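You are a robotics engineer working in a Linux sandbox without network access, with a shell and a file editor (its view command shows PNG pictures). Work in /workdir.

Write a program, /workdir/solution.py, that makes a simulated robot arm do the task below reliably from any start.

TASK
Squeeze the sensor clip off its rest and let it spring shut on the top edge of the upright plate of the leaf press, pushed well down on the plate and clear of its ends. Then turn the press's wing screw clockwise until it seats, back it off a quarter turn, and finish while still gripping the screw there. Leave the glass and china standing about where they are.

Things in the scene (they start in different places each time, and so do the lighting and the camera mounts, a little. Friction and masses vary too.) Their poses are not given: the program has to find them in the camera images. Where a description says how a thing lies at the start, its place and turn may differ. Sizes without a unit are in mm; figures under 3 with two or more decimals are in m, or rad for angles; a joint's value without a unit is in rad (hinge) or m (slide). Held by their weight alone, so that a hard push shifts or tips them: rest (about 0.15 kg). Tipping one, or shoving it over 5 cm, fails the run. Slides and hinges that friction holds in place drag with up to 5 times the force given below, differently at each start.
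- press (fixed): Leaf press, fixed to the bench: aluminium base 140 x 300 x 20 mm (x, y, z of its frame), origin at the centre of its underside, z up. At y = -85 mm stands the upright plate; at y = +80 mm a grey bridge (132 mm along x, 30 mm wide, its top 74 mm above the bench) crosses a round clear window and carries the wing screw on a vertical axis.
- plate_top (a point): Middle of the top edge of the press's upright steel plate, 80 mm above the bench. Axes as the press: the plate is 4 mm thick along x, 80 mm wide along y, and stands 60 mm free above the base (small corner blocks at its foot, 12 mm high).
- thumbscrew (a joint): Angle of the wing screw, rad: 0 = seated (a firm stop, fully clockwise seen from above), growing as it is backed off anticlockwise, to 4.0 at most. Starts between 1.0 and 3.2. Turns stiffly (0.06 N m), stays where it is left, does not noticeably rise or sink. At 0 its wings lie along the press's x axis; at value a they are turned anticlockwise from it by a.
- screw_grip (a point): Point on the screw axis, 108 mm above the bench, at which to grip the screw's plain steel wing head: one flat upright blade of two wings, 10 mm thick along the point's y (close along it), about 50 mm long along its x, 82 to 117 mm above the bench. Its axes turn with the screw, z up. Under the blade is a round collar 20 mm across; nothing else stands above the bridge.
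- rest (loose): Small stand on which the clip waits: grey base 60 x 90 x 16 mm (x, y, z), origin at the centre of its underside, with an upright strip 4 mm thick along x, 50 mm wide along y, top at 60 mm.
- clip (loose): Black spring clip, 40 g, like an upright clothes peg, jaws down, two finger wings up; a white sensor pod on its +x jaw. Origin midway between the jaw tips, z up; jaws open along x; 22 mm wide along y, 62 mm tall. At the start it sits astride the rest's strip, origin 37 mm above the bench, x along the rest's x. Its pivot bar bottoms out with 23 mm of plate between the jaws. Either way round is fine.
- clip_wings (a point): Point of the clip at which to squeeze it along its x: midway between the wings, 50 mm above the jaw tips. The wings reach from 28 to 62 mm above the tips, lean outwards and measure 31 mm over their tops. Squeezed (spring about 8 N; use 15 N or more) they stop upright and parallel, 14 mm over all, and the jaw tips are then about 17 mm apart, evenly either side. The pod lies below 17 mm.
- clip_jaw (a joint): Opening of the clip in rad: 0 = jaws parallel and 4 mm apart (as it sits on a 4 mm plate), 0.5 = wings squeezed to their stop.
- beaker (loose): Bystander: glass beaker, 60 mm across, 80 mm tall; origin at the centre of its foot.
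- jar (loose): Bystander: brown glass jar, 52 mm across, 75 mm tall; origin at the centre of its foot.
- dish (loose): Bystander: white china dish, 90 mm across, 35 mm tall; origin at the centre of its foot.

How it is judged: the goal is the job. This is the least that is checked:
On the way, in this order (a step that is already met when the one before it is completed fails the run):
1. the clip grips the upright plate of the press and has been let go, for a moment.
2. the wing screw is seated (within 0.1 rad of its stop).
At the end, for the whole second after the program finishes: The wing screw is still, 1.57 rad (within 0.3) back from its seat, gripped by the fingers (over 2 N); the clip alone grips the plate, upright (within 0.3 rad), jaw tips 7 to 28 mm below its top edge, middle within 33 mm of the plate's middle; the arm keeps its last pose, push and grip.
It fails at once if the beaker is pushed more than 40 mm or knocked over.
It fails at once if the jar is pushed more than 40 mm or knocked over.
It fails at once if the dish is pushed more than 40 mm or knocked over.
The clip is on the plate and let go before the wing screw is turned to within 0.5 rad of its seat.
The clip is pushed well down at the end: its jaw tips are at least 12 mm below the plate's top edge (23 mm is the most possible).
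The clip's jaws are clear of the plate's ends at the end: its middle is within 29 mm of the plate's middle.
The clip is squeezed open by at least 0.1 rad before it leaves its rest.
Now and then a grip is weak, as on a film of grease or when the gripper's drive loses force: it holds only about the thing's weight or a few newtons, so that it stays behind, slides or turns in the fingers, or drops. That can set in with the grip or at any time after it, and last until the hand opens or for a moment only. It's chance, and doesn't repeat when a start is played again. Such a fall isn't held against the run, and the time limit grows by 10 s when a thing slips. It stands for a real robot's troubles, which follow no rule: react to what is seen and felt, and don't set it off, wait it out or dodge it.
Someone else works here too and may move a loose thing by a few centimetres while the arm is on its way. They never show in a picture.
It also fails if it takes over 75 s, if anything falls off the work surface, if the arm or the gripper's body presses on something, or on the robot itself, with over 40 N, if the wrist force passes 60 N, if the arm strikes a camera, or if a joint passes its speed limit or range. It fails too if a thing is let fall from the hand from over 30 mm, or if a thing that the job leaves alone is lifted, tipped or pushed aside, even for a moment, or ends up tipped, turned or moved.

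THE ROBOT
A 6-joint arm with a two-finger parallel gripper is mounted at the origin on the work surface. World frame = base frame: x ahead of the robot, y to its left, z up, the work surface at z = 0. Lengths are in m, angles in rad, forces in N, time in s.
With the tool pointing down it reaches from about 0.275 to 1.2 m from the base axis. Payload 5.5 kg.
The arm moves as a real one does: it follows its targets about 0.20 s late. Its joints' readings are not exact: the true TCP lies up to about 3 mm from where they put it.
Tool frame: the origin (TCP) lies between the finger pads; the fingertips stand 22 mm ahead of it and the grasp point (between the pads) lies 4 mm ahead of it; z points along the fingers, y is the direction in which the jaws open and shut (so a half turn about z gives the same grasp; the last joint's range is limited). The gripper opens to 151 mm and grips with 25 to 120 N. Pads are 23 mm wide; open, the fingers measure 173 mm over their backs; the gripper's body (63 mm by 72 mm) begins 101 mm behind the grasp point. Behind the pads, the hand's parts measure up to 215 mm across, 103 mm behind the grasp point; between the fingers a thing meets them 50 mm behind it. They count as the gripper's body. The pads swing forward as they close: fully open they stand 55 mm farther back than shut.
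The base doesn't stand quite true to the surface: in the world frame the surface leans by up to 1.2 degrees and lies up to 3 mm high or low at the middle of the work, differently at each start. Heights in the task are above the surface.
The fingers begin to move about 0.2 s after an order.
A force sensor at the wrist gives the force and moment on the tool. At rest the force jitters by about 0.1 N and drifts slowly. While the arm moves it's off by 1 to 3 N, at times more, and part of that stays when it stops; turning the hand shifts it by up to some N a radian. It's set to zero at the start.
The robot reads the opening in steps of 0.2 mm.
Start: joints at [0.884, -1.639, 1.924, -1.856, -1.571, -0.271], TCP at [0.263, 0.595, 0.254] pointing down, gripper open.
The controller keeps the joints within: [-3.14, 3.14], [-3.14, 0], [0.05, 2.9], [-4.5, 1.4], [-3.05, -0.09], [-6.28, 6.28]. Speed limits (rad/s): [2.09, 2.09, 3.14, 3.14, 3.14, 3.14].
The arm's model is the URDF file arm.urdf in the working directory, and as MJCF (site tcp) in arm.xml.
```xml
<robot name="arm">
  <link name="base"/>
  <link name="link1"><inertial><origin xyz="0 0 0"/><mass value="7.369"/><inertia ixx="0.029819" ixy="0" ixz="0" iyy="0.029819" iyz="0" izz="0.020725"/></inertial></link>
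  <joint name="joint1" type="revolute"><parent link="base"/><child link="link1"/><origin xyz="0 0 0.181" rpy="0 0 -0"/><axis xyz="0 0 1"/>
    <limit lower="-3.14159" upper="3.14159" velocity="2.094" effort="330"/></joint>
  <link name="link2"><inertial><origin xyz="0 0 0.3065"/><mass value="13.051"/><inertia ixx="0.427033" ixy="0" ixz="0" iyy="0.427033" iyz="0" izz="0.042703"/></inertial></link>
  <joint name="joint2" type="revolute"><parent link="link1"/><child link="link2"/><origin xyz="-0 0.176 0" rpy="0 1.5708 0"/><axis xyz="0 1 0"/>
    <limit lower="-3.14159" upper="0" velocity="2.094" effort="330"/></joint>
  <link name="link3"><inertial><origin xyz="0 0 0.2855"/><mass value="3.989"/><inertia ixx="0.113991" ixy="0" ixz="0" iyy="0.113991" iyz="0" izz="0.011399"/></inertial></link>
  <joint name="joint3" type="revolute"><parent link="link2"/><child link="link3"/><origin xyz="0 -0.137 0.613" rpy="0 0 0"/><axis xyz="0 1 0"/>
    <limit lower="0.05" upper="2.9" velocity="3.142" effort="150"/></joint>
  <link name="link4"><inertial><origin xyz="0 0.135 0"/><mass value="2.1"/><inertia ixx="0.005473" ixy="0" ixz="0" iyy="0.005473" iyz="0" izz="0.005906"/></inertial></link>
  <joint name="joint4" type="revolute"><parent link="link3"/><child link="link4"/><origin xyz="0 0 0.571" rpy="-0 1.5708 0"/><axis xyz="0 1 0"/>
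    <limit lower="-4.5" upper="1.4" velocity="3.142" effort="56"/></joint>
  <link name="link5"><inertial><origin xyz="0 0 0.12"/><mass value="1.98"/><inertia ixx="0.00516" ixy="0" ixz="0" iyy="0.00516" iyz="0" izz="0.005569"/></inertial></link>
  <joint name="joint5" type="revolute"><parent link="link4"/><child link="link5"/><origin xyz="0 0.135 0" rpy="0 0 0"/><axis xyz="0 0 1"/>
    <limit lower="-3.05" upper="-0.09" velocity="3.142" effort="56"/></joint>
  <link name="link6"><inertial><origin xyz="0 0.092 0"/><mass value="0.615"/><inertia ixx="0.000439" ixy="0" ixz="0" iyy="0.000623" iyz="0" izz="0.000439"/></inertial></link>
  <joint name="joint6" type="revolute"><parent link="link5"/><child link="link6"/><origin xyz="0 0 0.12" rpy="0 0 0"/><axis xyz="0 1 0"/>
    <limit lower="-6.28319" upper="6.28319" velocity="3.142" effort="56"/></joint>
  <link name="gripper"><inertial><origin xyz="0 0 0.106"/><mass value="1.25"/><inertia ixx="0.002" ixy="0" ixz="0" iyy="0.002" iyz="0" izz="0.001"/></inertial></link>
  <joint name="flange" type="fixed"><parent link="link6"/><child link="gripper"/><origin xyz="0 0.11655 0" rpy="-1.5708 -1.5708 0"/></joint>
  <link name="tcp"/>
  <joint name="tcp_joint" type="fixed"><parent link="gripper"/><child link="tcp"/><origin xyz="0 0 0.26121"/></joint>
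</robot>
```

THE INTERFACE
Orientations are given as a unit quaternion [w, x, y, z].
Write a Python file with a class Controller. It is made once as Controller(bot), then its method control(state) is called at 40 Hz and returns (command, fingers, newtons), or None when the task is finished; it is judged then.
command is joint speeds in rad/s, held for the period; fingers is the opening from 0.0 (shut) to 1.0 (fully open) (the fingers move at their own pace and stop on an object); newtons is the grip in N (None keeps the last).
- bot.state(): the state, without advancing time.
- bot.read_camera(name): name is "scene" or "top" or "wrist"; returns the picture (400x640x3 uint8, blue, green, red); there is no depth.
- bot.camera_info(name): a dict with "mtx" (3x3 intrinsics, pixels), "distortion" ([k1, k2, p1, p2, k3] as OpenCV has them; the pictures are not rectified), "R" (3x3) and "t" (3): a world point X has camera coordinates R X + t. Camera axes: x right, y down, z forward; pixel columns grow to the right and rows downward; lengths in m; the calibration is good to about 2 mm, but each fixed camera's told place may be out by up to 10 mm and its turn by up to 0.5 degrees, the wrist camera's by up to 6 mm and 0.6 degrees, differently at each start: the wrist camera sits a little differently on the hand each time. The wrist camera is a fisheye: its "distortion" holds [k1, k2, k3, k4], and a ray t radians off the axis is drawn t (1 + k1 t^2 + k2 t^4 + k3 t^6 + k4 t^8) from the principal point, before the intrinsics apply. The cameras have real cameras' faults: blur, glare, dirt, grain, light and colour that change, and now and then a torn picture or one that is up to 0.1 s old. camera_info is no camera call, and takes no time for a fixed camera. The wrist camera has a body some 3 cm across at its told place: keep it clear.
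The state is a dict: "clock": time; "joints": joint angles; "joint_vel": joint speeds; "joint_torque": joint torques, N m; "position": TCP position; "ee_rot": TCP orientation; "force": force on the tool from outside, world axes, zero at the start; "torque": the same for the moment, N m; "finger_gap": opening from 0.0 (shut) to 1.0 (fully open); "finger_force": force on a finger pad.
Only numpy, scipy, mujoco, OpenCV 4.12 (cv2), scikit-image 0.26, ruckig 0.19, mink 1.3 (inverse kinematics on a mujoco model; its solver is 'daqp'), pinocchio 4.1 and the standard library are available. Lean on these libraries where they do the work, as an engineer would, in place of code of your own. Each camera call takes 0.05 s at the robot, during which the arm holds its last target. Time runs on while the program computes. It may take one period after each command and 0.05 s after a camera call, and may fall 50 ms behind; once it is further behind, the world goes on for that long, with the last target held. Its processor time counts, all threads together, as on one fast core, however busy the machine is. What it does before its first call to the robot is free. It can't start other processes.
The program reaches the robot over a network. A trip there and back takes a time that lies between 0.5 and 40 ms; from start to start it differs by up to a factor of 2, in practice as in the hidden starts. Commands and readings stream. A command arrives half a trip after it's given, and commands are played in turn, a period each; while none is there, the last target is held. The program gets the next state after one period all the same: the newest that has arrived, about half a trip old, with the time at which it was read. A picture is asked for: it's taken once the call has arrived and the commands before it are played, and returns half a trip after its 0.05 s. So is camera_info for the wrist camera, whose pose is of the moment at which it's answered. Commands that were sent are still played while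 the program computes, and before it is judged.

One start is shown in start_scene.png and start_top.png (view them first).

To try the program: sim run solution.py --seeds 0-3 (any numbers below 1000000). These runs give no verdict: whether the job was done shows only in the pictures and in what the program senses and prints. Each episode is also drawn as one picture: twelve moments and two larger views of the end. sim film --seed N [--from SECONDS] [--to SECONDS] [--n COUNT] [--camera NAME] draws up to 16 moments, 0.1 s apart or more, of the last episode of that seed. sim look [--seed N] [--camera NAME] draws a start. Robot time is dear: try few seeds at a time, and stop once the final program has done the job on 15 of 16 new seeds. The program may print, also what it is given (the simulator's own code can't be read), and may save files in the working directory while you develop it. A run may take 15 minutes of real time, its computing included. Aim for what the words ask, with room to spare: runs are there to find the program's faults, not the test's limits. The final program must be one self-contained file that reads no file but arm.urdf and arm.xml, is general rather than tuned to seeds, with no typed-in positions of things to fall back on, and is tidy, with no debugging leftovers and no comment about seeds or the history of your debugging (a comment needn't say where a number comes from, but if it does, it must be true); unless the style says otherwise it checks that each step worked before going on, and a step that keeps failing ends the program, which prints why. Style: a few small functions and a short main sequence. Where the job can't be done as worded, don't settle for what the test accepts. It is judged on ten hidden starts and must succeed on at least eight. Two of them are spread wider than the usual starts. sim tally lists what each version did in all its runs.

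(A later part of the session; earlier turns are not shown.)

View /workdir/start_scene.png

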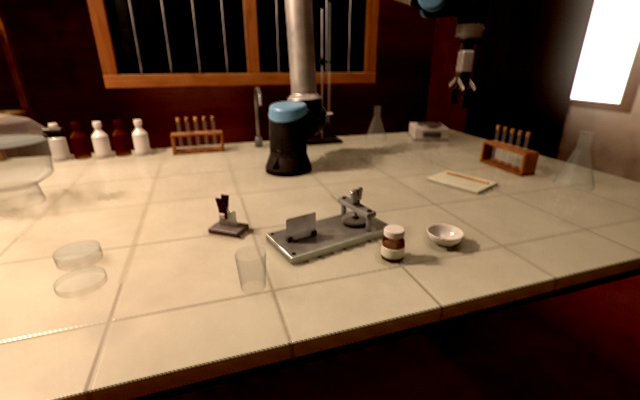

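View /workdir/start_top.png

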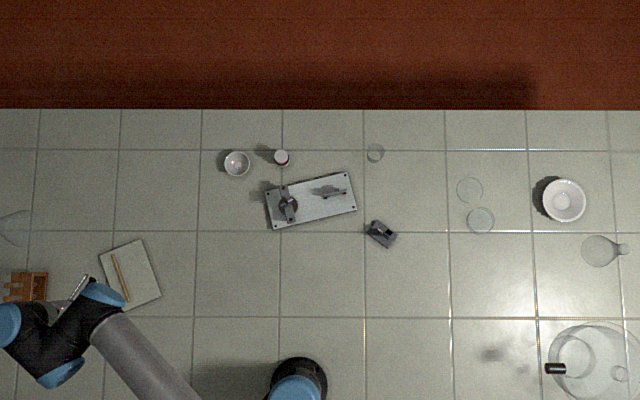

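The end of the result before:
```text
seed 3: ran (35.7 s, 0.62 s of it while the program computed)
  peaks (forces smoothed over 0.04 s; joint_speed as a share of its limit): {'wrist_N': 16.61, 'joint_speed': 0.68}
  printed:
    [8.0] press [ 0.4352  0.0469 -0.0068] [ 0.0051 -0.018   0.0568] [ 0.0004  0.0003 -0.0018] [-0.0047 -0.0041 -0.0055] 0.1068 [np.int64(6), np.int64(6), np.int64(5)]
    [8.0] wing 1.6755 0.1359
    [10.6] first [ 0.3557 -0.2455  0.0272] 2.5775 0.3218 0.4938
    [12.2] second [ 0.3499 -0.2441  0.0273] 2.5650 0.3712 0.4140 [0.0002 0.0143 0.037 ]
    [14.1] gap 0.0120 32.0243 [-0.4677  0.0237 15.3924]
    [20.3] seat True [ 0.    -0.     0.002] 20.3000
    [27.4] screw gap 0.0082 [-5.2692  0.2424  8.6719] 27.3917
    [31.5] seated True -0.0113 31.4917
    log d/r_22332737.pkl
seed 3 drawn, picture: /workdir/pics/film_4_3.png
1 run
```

View /workdir/pics/film_4_3.png

```bash
cd /workdir; cat > pl.py <<'E'
import pickle,sys,numpy as np,cv2
np.set_printoptions(precision=2,suppress=True,linewidth=170)
from scipy.spatial.transform import Rotation as Ro
L=pickle.load(open(sys.argv[1],'rb')); a,b,k=float(sys.argv[2]),float(sys.argv[3]),int(sys.argv[4])
for s,c in L['st'][::k]:
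    if a<=s['clock']<=b:
        R=Ro.from_quat(s['ee_rot'],scalar_first=True).as_matrix()
        print('%.2f'%s['clock'],s['position']*1000,'yaw %.3f gap %.1f ff %.1f'%(np.arctan2(R[1,0],R[0,0]),s['finger_gap']*151,s['finger_force']),s['force'],s['torque'],c and c[1:])
E
cat > vw.py <<'E'
import pickle,sys,numpy as np,cv2
L=pickle.load(open(sys.argv[1],'rb')); V=L['views'][int(sys.argv[2]):][:12]
ims=[]
for p,i,s in V:
    m=cv2.resize(p[60:290,220:460],None,fx=2,fy=2,interpolation=cv2.INTER_CUBIC); m=((m/m.max())**.7*255).astype(np.uint8); cv2.putText(m,'%.1f'%s['clock'],(5,20),0,.7,(0,255,255),2); ims.append(m)
while len(ims)%4: ims.append(ims[0]*0)
cv2.imwrite('m.png',np.vstack([np.hstack(ims[i:i+4]) for i in range(0,len(ims),4)]))
E
f=d/r_22332737.pkl; python pl.py $f 13.3 15.6 3; python pl.py $f 19.9 21.6 2; python pl.py $f 26.8 36 6; python pl.py $f 31.2 32 1; python vw.py $f 4
```

View /workdir/m.png

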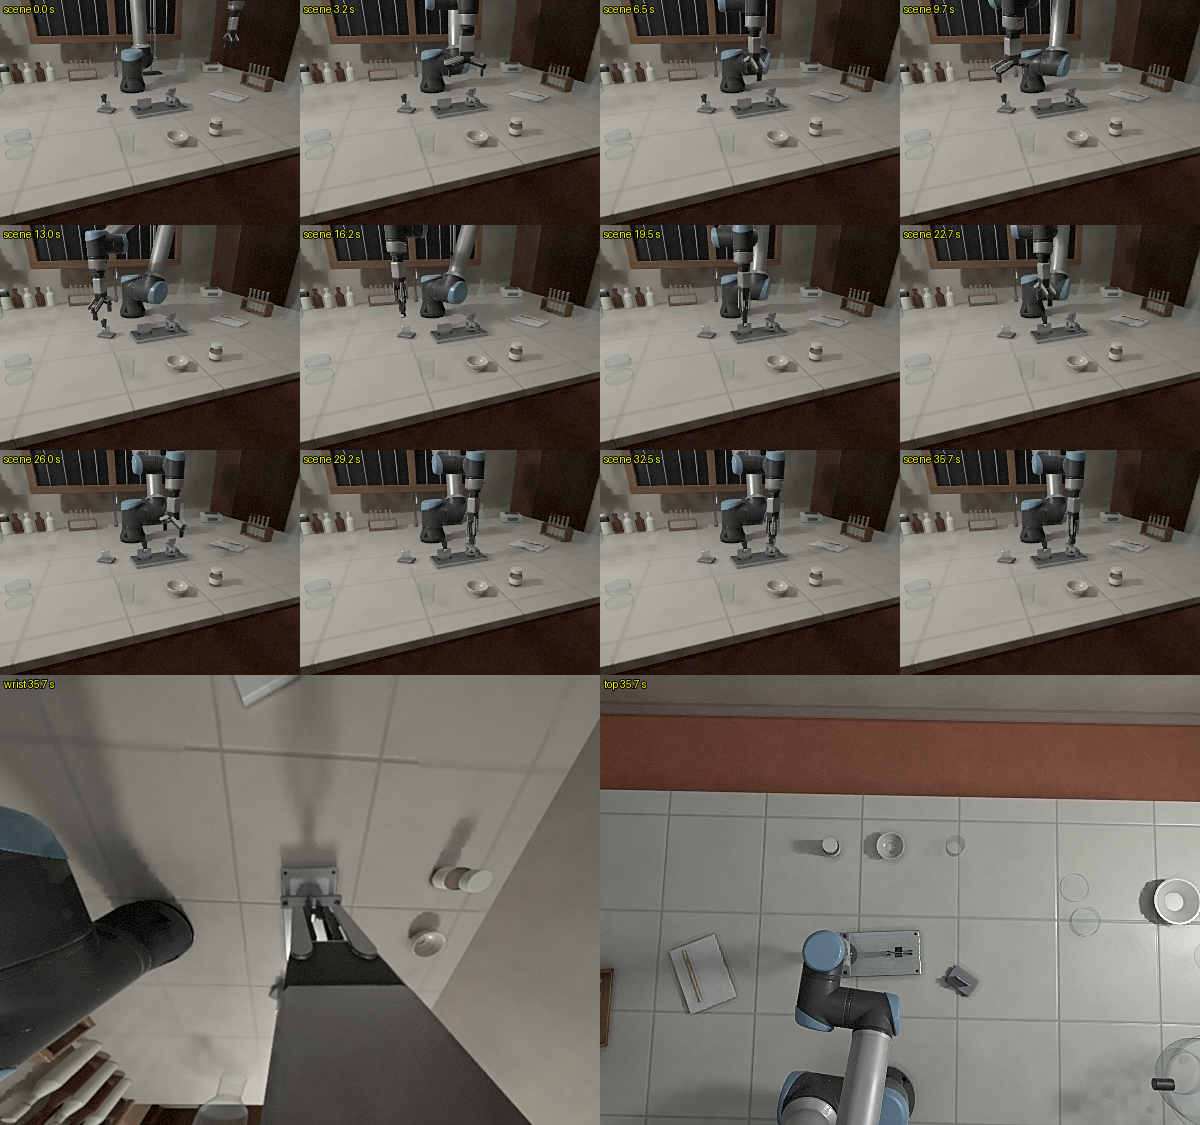

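```text
13.36 [ 349.85 -244.13   82.3 ] yaw 0.994 gap 91.4 ff 0.0 [-0.04 -0.03 -0.36] [0.01 0.   0.  ] (0.0, 30)
13.43 [ 349.84 -244.12   82.29] yaw 0.994 gap 78.0 ff 0.0 [ 0.13 -0.1  -0.75] [ 0.01 -0.01  0.  ] (0.0, 30)
13.51 [ 349.85 -244.12   82.29] yaw 0.994 gap 66.0 ff 0.0 [-0.01 -0.11 -0.58] [ 0.01 -0.    0.  ] (0.0, 30)
13.58 [ 349.85 -244.13   82.29] yaw 0.994 gap 54.0 ff 0.0 [-0.08 -0.09 -0.65] [-0. -0. -0.] (0.0, 30)
13.66 [ 349.85 -244.13   82.29] yaw 0.994 gap 41.9 ff 0.0 [-0.04 -0.01 -0.54] [-0.   -0.01 -0.01] (0.0, 30)
13.73 [ 349.87 -244.16   82.31] yaw 0.994 gap 29.9 ff 5.2 [-0.48  0.66  8.48] [0.14 0.04 0.01] (0.0, 30)
13.81 [ 350.34 -244.89   83.06] yaw 0.994 gap 18.1 ff 5.7 [ 0.42 -0.28 12.39] [ 0.03 -0.27  0.01] (0.0, 30)
13.88 [ 350.58 -245.35   83.52] yaw 0.994 gap 12.0 ff 32.0 [-1.07  0.22 16.  ] [0.21 0.43 0.01] (0.0, 30)
13.96 [ 350.55 -245.33   83.52] yaw 0.994 gap 12.0 ff 32.0 [-0.47  0.05 15.53] [0.02 0.16 0.01] (0.0, 30)
14.03 [ 350.55 -245.35   83.53] yaw 0.994 gap 12.0 ff 32.0 [-0.55 -0.08 15.52] [0.   0.15 0.01] (0.0, 30)
14.11 [ 350.55 -245.34   83.53] yaw 0.994 gap 12.0 ff 32.0 [-0.47  0.02 15.39] [0.   0.14 0.01] (0.0, 30)
14.18 [ 350.56 -245.35   83.54] yaw 0.994 gap 12.0 ff 32.0 [-0.61 -0.   15.51] [0.01 0.14 0.01] (0.0, 30)
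14.26 [ 350.54 -245.33   83.52] yaw 0.994 gap 12.0 ff 32.0 [-0.52 -0.   15.49] [0.   0.14 0.  ] (0.0, 30)
14.33 [ 350.55 -245.34   83.53] yaw 0.994 gap 12.0 ff 32.0 [-0.57  0.12 15.54] [0.01 0.14 0.01] (0.0, 30)
14.41 [ 350.54 -245.34   83.53] yaw 0.994 gap 12.0 ff 32.0 [-0.44 -0.03 15.42] [-0.01  0.14  0.01] (0.0, 30)
14.48 [ 350.54 -245.34   83.52] yaw 0.994 gap 12.0 ff 32.0 [-0.48 -0.02 15.44] [0.   0.14 0.01] (0.0, 30)
14.56 [ 350.54 -245.34   83.52] yaw 0.994 gap 12.0 ff 32.0 [-0.44  0.   15.33] [-0.01  0.14  0.01] (0.0, 30)
14.83 [ 350.55 -245.33   83.52] yaw 0.994 gap 12.0 ff 32.0 [-0.63  0.01 15.45] [-0.    0.15  0.  ] (0.0, 30)
14.91 [ 350.54 -245.34   83.55] yaw 0.994 gap 12.0 ff 31.9 [-0.33 -0.3  14.52] [-0.12  0.07  0.02] (0.0, 30)
14.98 [ 350.38 -245.06   83.83] yaw 0.994 gap 11.8 ff 30.3 [ 0.33 -0.99  2.72] [-0.32 -0.15  0.  ] (0.0, 30)
15.06 [ 349.8  -244.08   85.62] yaw 0.994 gap 11.8 ff 29.8 [-0.54 -0.37 -2.31] [ 0.06  0.02 -0.  ] (0.0, 30)
15.13 [ 349.71 -243.92   91.36] yaw 0.994 gap 11.8 ff 29.8 [-0.04  0.31 -1.38] [ 0.01  0.   -0.  ] (0.0, 30)
15.21 [ 349.78 -244.03   99.88] yaw 0.994 gap 11.8 ff 29.8 [-0.74  0.05 -0.97] [0.01 0.   0.  ] (0.0, 30)
15.28 [ 349.87 -244.19  109.9 ] yaw 0.994 gap 11.8 ff 29.8 [-0.68 -0.27 -1.02] [0.01 0.01 0.  ] (0.0, 30)
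15.36 [ 349.95 -244.29  120.6 ] yaw 0.994 gap 11.8 ff 29.8 [ 0.19  0.11 -0.65] [ 0.01 -0.   -0.01] (0.0, 30)
15.43 [ 349.99 -244.36  131.53] yaw 0.994 gap 11.8 ff 29.8 [-0.09 -0.15 -0.4 ] [ 0.   -0.   -0.01] (0.0, 30)
15.51 [ 350.05 -244.46  141.69] yaw 0.994 gap 11.8 ff 29.8 [ 0.6  -0.05  0.08] [ 0.01 -0.   -0.01] (0.0, 30)
15.58 [ 350.1  -244.53  149.27] yaw 0.994 gap 11.8 ff 29.8 [-0.18  0.24  0.17] [ 0.01 -0.01 -0.01] (0.0, 30)
19.90 [437.99 -38.59 109.22] yaw 1.628 gap 11.8 ff 29.8 [ 0.06  0.08 -0.34] [-0.01  0.06 -0.  ] (0.0, 30)
19.95 [438.   -38.61 108.92] yaw 1.628 gap 11.8 ff 29.8 [-0.09  0.09 -0.45] [-0.01  0.04  0.01] (0.0, 30)
20.00 [437.99 -38.61 108.6 ] yaw 1.628 gap 11.8 ff 29.8 [-0.04  0.3  -0.24] [-0.01  0.05  0.01] (0.0, 30)
20.05 [438.   -38.61 108.29] yaw 1.628 gap 11.8 ff 29.8 [-0.08  0.18 -0.38] [-0.01  0.04  0.  ] (0.0, 30)
20.10 [437.99 -38.6  107.98] yaw 1.628 gap 11.8 ff 29.8 [ 0.02 -0.05 -0.66] [-0.01  0.06  0.01] (0.0, 30)
20.15 [437.99 -38.61 107.69] yaw 1.628 gap 11.8 ff 29.8 [-0.24 -0.11 -0.62] [-0.01  0.05  0.01] (0.0, 30)
20.20 [438.   -38.62 107.4 ] yaw 1.628 gap 11.8 ff 29.8 [-0.07 -0.01 -0.54] [-0.    0.06  0.02] (0.0, 30)
20.25 [438.   -38.61 107.09] yaw 1.628 gap 11.8 ff 29.8 [-0.14 -0.15 -0.53] [-0.01  0.05 -0.  ] (0.0, 30)
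20.30 [438.05 -38.63 106.85] yaw 1.628 gap 11.8 ff 30.4 [-0.94  0.57  3.65] [0.12 0.27 0.01] (0.0, 30)
20.35 [438.24 -38.75 106.75] yaw 1.628 gap 11.8 ff 30.7 [-1.2   0.39  6.36] [0.06 0.31 0.01] (0.0, 30)
20.40 [438.4  -38.85 106.75] yaw 1.628 gap 11.8 ff 30.7 [-0.97  0.16  6.36] [0.01 0.3  0.01] (0.0, 30)
20.45 [438.4  -38.85 106.82] yaw 1.628 gap 11.8 ff 30.4 [-0.18 -0.46  3.53] [-0.17 -0.05 -0.01] (0.0, 30)
20.50 [438.36 -38.84 106.89] yaw 1.628 gap 11.8 ff 30.1 [ 0.07 -0.32  2.05] [-0.18 -0.1  -0.  ] (0.0, 30)
20.55 [438.28 -38.78 106.9 ] yaw 1.628 gap 11.8 ff 30.1 [ 0.03 -0.24  1.64] [-0.12 -0.06 -0.  ] (0.0, 30)
20.60 [438.22 -38.75 106.92] yaw 1.628 gap 11.8 ff 30.0 [-0.   -0.24  1.27] [-0.1  -0.03 -0.  ] (0.0, 30)
20.65 [438.2  -38.73 106.93] yaw 1.628 gap 11.8 ff 30.0 [-0.05 -0.18  1.06] [-0.1  -0.03  0.  ] (0.3973509933774834, 30)
20.70 [438.17 -38.72 106.93] yaw 1.628 gap 11.8 ff 30.0 [-0.07 -0.19  0.99] [-0.08 -0.03  0.01] (0.3973509933774834, 30)
20.75 [438.16 -38.71 106.94] yaw 1.628 gap 11.8 ff 30.0 [-0.12 -0.14  0.9 ] [-0.08 -0.01  0.  ] (0.3973509933774834, 30)
20.80 [438.15 -38.71 106.95] yaw 1.628 gap 11.8 ff 30.0 [-0.05 -0.09  0.93] [-0.09 -0.04  0.01] (0.3973509933774834, 30)
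20.85 [438.14 -38.7  106.94] yaw 1.628 gap 13.4 ff 8.5 [-0.09 -0.15 -0.4 ] [-0.03  0.04  0.01] (0.3973509933774834, 30)
20.90 [438.05 -38.64 106.85] yaw 1.628 gap 21.0 ff 3.0 [-0.19 -0.01 -0.57] [0.   0.08 0.01] (0.3973509933774834, 30)
20.95 [438.01 -38.62 106.82] yaw 1.628 gap 28.9 ff 2.0 [-0.08  0.03 -0.42] [-0.01  0.07 -0.01] (0.3973509933774834, 30)
21.00 [438.01 -38.62 106.81] yaw 1.628 gap 36.9 ff 0.0 [-0.11  0.09 -0.11] [-0.01  0.05 -0.  ] (0.3973509933774834, 30)
21.05 [438.04 -38.63 106.84] yaw 1.628 gap 45.0 ff 0.0 [-0.08 -0.06 -0.15] [-0.    0.07 -0.  ] (0.3973509933774834, 30)
21.10 [438.03 -38.62 106.83] yaw 1.628 gap 52.9 ff 0.0 [-0.16  0.02  0.01] [-0.01  0.06  0.01] (0.3973509933774834, 30)
21.15 [438.05 -38.64 106.86] yaw 1.628 gap 59.5 ff 0.0 [-0.08 -0.01 -0.11] [-0.01  0.04  0.01] (0.3973509933774834, 30)
21.20 [438.05 -38.64 106.85] yaw 1.628 gap 60.0 ff 0.0 [-0.02  0.03 -0.24] [-0.    0.05  0.01] (0.3973509933774834, 30)
21.25 [438.04 -38.63 106.84] yaw 1.628 gap 60.0 ff 0.0 [-0.08 -0.09 -0.22] [-0.01  0.06  0.  ] (0.3973509933774834, 30)
21.30 [438.04 -38.65 106.85] yaw 1.628 gap 60.0 ff 0.0 [-0.13 -0.02 -0.17] [ 0.    0.05 -0.01] (0.3973509933774834, 30)
21.35 [438.05 -38.64 106.85] yaw 1.628 gap 60.0 ff 0.0 [-0.18 -0.02 -0.24] [-0.    0.05 -0.  ] (0.3973509933774834, 30)
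21.40 [438.04 -38.64 106.84] yaw 1.628 gap 60.0 ff 0.0 [-0.09 -0.12 -0.17] [-0.01  0.05  0.01] (1.0, 30)
21.45 [438.05 -38.64 106.85] yaw 1.628 gap 60.0 ff 0.0 [-0.11 -0.04 -0.18] [-0.02  0.05  0.01] (1.0, 30)
21.50 [438.04 -38.63 106.86] yaw 1.628 gap 60.0 ff 0.0 [-0.09  0.03 -0.26] [-0.01  0.06 -0.  ] (1.0, 30)
21.55 [437.95 -38.59 107.05] yaw 1.628 gap 60.0 ff 0.0 [-0.32  0.09 -0.67] [-0.01  0.07  0.01] (1.0, 30)
21.60 [437.91 -38.57 107.92] yaw 1.628 gap 61.5 ff 0.0 [-0.43 -0.   -0.86] [-0.01  0.07  0.01] (1.0, 30)
26.94 [428.67 126.1  105.59] yaw 1.732 gap 41.9 ff 0.0 [ 0.1   0.07 -0.39] [-0.01  0.06 -0.  ] (0.0, 40)
27.09 [428.65 126.1  105.58] yaw 1.732 gap 17.9 ff 0.0 [ 0.01  0.08 -0.35] [-0.02  0.05  0.  ] (0.0, 40)
27.24 [428.76 126.08 105.86] yaw 1.732 gap 8.2 ff 39.8 [-5.35  0.09  8.8 ] [ 0.08  2.05 -0.08] (0.0, 40)
27.39 [428.77 126.09 105.87] yaw 1.732 gap 8.2 ff 39.8 [-5.27  0.24  8.67] [ 0.08  2.04 -0.07] (0.0, 40)
27.54 [428.77 126.08 105.87] yaw 1.732 gap 8.2 ff 39.8 [-5.34  0.15  8.46] [ 0.1   2.04 -0.03] (0.0, 40)
27.69 [428.77 126.09 105.86] yaw 1.711 gap 8.2 ff 39.8 [-5.27 -0.48  8.7 ] [0.07 2.03 0.27] (0.0, 40)
27.84 [428.77 126.09 105.87] yaw 1.633 gap 8.2 ff 39.8 [-5.06 -0.02  8.56] [0.08 1.95 0.27] (0.0, 40)
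27.99 [428.78 126.09 105.87] yaw 1.523 gap 8.2 ff 39.7 [-4.36 -0.11  7.95] [0.08 1.83 0.27] (0.0, 40)
28.14 [428.8  126.1  105.87] yaw 1.405 gap 8.2 ff 39.7 [-3.96  0.01  7.24] [0.07 1.72 0.26] (0.0, 40)
28.29 [428.82 126.09 105.88] yaw 1.286 gap 8.2 ff 39.6 [-4.24  0.04  7.65] [0.05 1.59 0.27] (0.0, 40)
28.44 [428.82 126.08 105.88] yaw 1.166 gap 8.2 ff 39.6 [-3.23  0.15  7.22] [0.02 1.48 0.27] (0.0, 40)
28.59 [428.83 126.07 105.87] yaw 1.054 gap 8.2 ff 39.6 [-3.3   0.05  6.65] [-0.02  1.39  0.26] (0.0, 40)
28.74 [428.84 126.07 105.88] yaw 0.992 gap 8.2 ff 39.5 [-3.39 -0.17  6.85] [-0.03  1.35  0.25] (0.0, 40)
28.89 [428.85 126.06 105.88] yaw 0.966 gap 8.2 ff 39.5 [-3.21  0.08  6.67] [-0.06  1.32  0.24] (0.0, 40)
29.04 [428.86 126.06 105.88] yaw 0.903 gap 8.2 ff 39.5 [-3.   -0.39  6.84] [-0.08  1.26  0.26] (0.0, 40)
29.19 [428.86 126.06 105.88] yaw 0.799 gap 8.2 ff 39.5 [-3.31 -0.27  6.01] [-0.12  1.19  0.25] (0.0, 40)
29.34 [428.88 126.04 105.89] yaw 0.682 gap 8.2 ff 39.5 [-2.46 -1.45  6.67] [-0.2   1.12  0.25] (0.0, 40)
29.49 [428.88 126.03 105.89] yaw 0.563 gap 8.2 ff 39.5 [-2.49 -0.49  6.08] [-0.26  1.06  0.26] (0.0, 40)
29.64 [428.88 126.01 105.89] yaw 0.443 gap 8.2 ff 39.5 [-2.47 -0.94  5.38] [-0.33  1.    0.25] (0.0, 40)
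29.79 [428.88 126.01 105.88] yaw 0.325 gap 8.2 ff 39.5 [-2.44 -0.82  5.5 ] [-0.39  0.96  0.24] (0.0, 40)
29.94 [428.91 125.99 105.9 ] yaw 0.243 gap 8.2 ff 39.5 [-1.76 -1.44  6.19] [-0.44  0.95  0.23] (0.0, 40)
30.09 [428.9  125.99 105.89] yaw 0.213 gap 8.2 ff 39.5 [-2.12 -1.43  5.97] [-0.45  0.93  0.24] (0.0, 40)
30.24 [428.89 125.99 105.88] yaw 0.195 gap 8.2 ff 39.5 [-2.23 -1.45  6.02] [-0.46  0.93  0.24] (0.0, 40)
30.39 [428.9  125.98 105.89] yaw 0.177 gap 8.2 ff 39.5 [-2.13 -1.63  5.61] [-0.48  0.93  0.24] (0.0, 40)
30.54 [428.89 125.99 105.89] yaw 0.159 gap 8.2 ff 39.5 [-2.1  -1.72  5.41] [-0.5   0.93  0.23] (0.0, 40)
30.69 [428.9  125.98 105.89] yaw 0.141 gap 8.2 ff 39.5 [-2.12 -1.43  5.78] [-0.5   0.92  0.23] (0.0, 40)
30.84 [428.9  125.98 105.89] yaw 0.123 gap 8.2 ff 39.5 [-2.16 -1.36  5.91] [-0.5   0.93  0.24] (0.0, 40)
30.99 [428.89 125.99 105.89] yaw 0.105 gap 8.2 ff 39.5 [-2.24 -1.36  5.94] [-0.53  0.92  0.24] (0.0, 40)
31.14 [428.89 125.98 105.89] yaw 0.087 gap 8.2 ff 39.5 [-2.11 -1.6   5.85] [-0.54  0.91  0.24] (0.0, 40)
31.29 [428.89 125.97 105.88] yaw 0.069 gap 8.2 ff 39.5 [-2.06 -1.46  5.7 ] [-0.54  0.93  0.24] (0.0, 40)
31.44 [428.89 125.97 105.89] yaw 0.051 gap 8.2 ff 39.6 [-1.99 -1.71  5.76] [-0.58  0.94  0.51] (0.0, 40)
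31.59 [428.9  125.97 105.9 ] yaw 0.034 gap 8.2 ff 42.0 [-2.38 -1.86  6.35] [-0.68  1.03  0.92] (0.0, 40)
31.74 [428.91 125.97 105.92] yaw 0.033 gap 8.2 ff 42.1 [-2.24 -2.05  5.96] [-0.67  0.99  0.9 ] (0.0, 40)
31.89 [428.91 125.97 105.91] yaw 0.090 gap 8.2 ff 39.5 [-2.09 -1.46  5.04] [-0.42  0.93 -0.27] (0.0, 40)
32.04 [428.91 125.97 105.91] yaw 0.193 gap 8.2 ff 39.5 [-2.6  -1.48  5.47] [-0.34  0.95 -0.26] (0.0, 40)
32.19 [428.9  125.98 105.91] yaw 0.309 gap 8.2 ff 39.4 [-2.64 -0.86  5.2 ] [-0.27  0.98 -0.27] (0.0, 40)
32.34 [428.88 125.98 105.9 ] yaw 0.428 gap 8.2 ff 39.4 [-2.34 -1.09  5.12] [-0.22  1.01 -0.27] (0.0, 40)
32.49 [428.87 125.98 105.91] yaw 0.548 gap 8.2 ff 39.4 [-2.37 -1.36  4.85] [-0.15  1.06 -0.26] (0.0, 40)
32.64 [428.88 126.   105.91] yaw 0.668 gap 8.2 ff 39.4 [-2.25 -0.43  5.25] [-0.09  1.1  -0.25] (0.0, 40)
32.79 [428.86 126.   105.92] yaw 0.788 gap 8.2 ff 39.4 [-2.85  0.19  5.31] [-0.    1.15 -0.26] (0.0, 40)
32.94 [428.86 126.01 105.92] yaw 0.908 gap 8.2 ff 39.4 [-2.58 -0.61  4.81] [ 0.07  1.21 -0.25] (0.0, 40)
33.09 [428.84 126.01 105.92] yaw 1.028 gap 8.2 ff 39.4 [-3.28  0.3   5.3 ] [ 0.13  1.28 -0.25] (0.0, 40)
33.24 [428.84 126.01 105.92] yaw 1.148 gap 8.2 ff 39.4 [-3.2   0.65  5.05] [ 0.18  1.35 -0.26] (0.0, 40)
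33.39 [428.82 126.01 105.92] yaw 1.268 gap 8.2 ff 39.4 [-3.47 -0.02  4.94] [ 0.23  1.42 -0.25] (0.0, 40)
33.54 [428.82 126.   105.93] yaw 1.388 gap 8.2 ff 39.4 [-3.52  0.16  5.13] [ 0.26  1.49 -0.24] (0.0, 40)
33.69 [428.82 125.99 105.94] yaw 1.505 gap 8.2 ff 39.4 [-3.7   1.39  4.29] [ 0.27  1.56 -0.24] (0.0, 40)
33.84 [428.79 126.   105.92] yaw 1.583 gap 8.2 ff 39.4 [-3.95  1.21  4.72] [ 0.28  1.59 -0.23] (0.0, 40)
33.99 [428.8  126.   105.94] yaw 1.609 gap 8.2 ff 39.4 [-3.97  0.69  4.55] [ 0.29  1.59 -0.23] (0.0, 40)
34.14 [428.8  125.99 105.94] yaw 1.615 gap 8.2 ff 39.4 [-3.88  0.8   4.55] [ 0.3   1.57 -0.23] (0.0, 40)
34.29 [428.81 126.   105.95] yaw 1.616 gap 8.2 ff 39.4 [-3.9   0.81  4.5 ] [ 0.31  1.58 -0.24] (0.0, 40)
31.22 [428.9  125.96 105.89] yaw 0.078 gap 8.2 ff 39.5 [-2.2  -1.41  5.81] [-0.55  0.92  0.23] (0.0, 40)
31.24 [428.9  125.98 105.89] yaw 0.075 gap 8.2 ff 39.5 [-2.12 -1.44  5.75] [-0.55  0.92  0.25] (0.0, 40)
31.27 [428.89 125.97 105.88] yaw 0.072 gap 8.2 ff 39.5 [-2.17 -1.53  5.59] [-0.54  0.93  0.24] (0.0, 40)
31.29 [428.89 125.97 105.88] yaw 0.069 gap 8.2 ff 39.5 [-2.06 -1.46  5.7 ] [-0.54  0.93  0.24] (0.0, 40)
31.32 [428.89 125.97 105.89] yaw 0.066 gap 8.2 ff 39.5 [-2.15 -1.71  5.55] [-0.55  0.92  0.24] (0.0, 40)
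31.34 [428.91 125.97 105.9 ] yaw 0.063 gap 8.2 ff 39.5 [-1.97 -1.5   5.62] [-0.55  0.92  0.23] (0.0, 40)
31.37 [428.9  125.96 105.89] yaw 0.060 gap 8.2 ff 39.5 [-2.11 -1.54  5.41] [-0.56  0.92  0.22] (0.0, 40)
31.39 [428.91 125.98 105.9 ] yaw 0.057 gap 8.2 ff 39.5 [-2.24 -1.53  5.57] [-0.56  0.93  0.24] (0.0, 40)
31.42 [428.89 125.98 105.88] yaw 0.054 gap 8.2 ff 39.5 [-2.17 -1.55  5.7 ] [-0.56  0.92  0.37] (0.0, 40)
31.44 [428.89 125.97 105.89] yaw 0.051 gap 8.2 ff 39.6 [-1.99 -1.71  5.76] [-0.58  0.94  0.51] (0.0, 40)
31.47 [428.91 125.96 105.91] yaw 0.048 gap 8.2 ff 39.7 [-2.17 -1.61  5.69] [-0.61  0.94  0.59] (0.0, 40)
31.49 [428.9  125.96 105.9 ] yaw 0.045 gap 8.2 ff 40.0 [-2.31 -1.5   5.81] [-0.61  0.94  0.69] (0.0, 40)
31.52 [428.92 125.97 105.92] yaw 0.042 gap 8.2 ff 40.3 [-2.2  -1.5   5.86] [-0.65  0.97  0.77] (0.0, 40)
31.54 [428.9  125.96 105.9 ] yaw 0.040 gap 8.2 ff 40.7 [-2.34 -1.68  6.02] [-0.65  0.98  0.83] (0.0, 40)
31.57 [428.9  125.97 105.9 ] yaw 0.037 gap 8.2 ff 41.3 [-2.3  -1.88  6.22] [-0.68  0.99  0.87] (0.0, 40)
31.59 [428.9  125.97 105.9 ] yaw 0.034 gap 8.2 ff 42.0 [-2.38 -1.86  6.35] [-0.68  1.03  0.92] (0.0, 40)
31.62 [428.91 125.96 105.91] yaw 0.032 gap 8.2 ff 42.6 [-2.57 -1.85  6.45] [-0.7   1.04  0.93] (0.0, 40)
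31.64 [428.91 125.97 105.91] yaw 0.030 gap 8.2 ff 43.1 [-2.52 -1.95  6.51] [-0.7   1.07  0.96] (0.0, 40)
31.67 [428.91 125.97 105.92] yaw 0.029 gap 8.2 ff 43.4 [-2.58 -1.93  6.47] [-0.7   1.07  0.97] (0.0, 40)
31.69 [428.91 125.96 105.92] yaw 0.029 gap 8.2 ff 43.3 [-2.65 -1.93  6.47] [-0.69  1.05  0.94] (0.0, 40)
31.72 [428.91 125.96 105.92] yaw 0.031 gap 8.2 ff 42.9 [-2.43 -2.12  6.27] [-0.69  1.04  0.94] (0.0, 40)
31.74 [428.91 125.97 105.92] yaw 0.033 gap 8.2 ff 42.1 [-2.24 -2.05  5.96] [-0.67  0.99  0.9 ] (0.0, 40)
31.77 [428.9  125.96 105.9 ] yaw 0.038 gap 8.2 ff 41.0 [-2.12 -2.36  5.67] [-0.66  0.93  0.82] (0.0, 40)
31.79 [428.9  125.96 105.91] yaw 0.045 gap 8.2 ff 39.9 [-2.33 -1.95  5.26] [-0.62  0.89  0.66] (0.0, 40)
31.82 [428.9  125.97 105.9 ] yaw 0.054 gap 8.2 ff 39.4 [-2.06 -1.62  5.25] [-0.56  0.85  0.34] (0.0, 40)
31.84 [428.9  125.97 105.9 ] yaw 0.064 gap 8.2 ff 39.4 [-1.96 -1.53  5.04] [-0.48  0.89 -0.1 ] (0.0, 40)
31.87 [428.89 125.98 105.88] yaw 0.076 gap 8.2 ff 39.5 [-2.07 -1.48  5.07] [-0.43  0.93 -0.26] (0.0, 40)
31.89 [428.91 125.97 105.91] yaw 0.090 gap 8.2 ff 39.5 [-2.09 -1.46  5.04] [-0.42  0.93 -0.27] (0.0, 40)
31.92 [428.9  125.98 105.89] yaw 0.105 gap 8.2 ff 39.5 [-1.86 -1.04  4.77] [-0.41  0.94 -0.25] (0.0, 40)
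31.94 [428.9  125.97 105.9 ] yaw 0.121 gap 8.2 ff 39.5 [-2.18 -1.52  5.02] [-0.38  0.93 -0.26] (0.0, 40)
31.97 [428.89 125.98 105.89] yaw 0.138 gap 8.2 ff 39.5 [-2.12 -1.34  5.32] [-0.37  0.95 -0.26] (0.0, 40)
31.99 [428.91 125.98 105.91] yaw 0.156 gap 8.2 ff 39.5 [-2.3  -1.11  5.54] [-0.36  0.94 -0.27] (0.0, 40)
```

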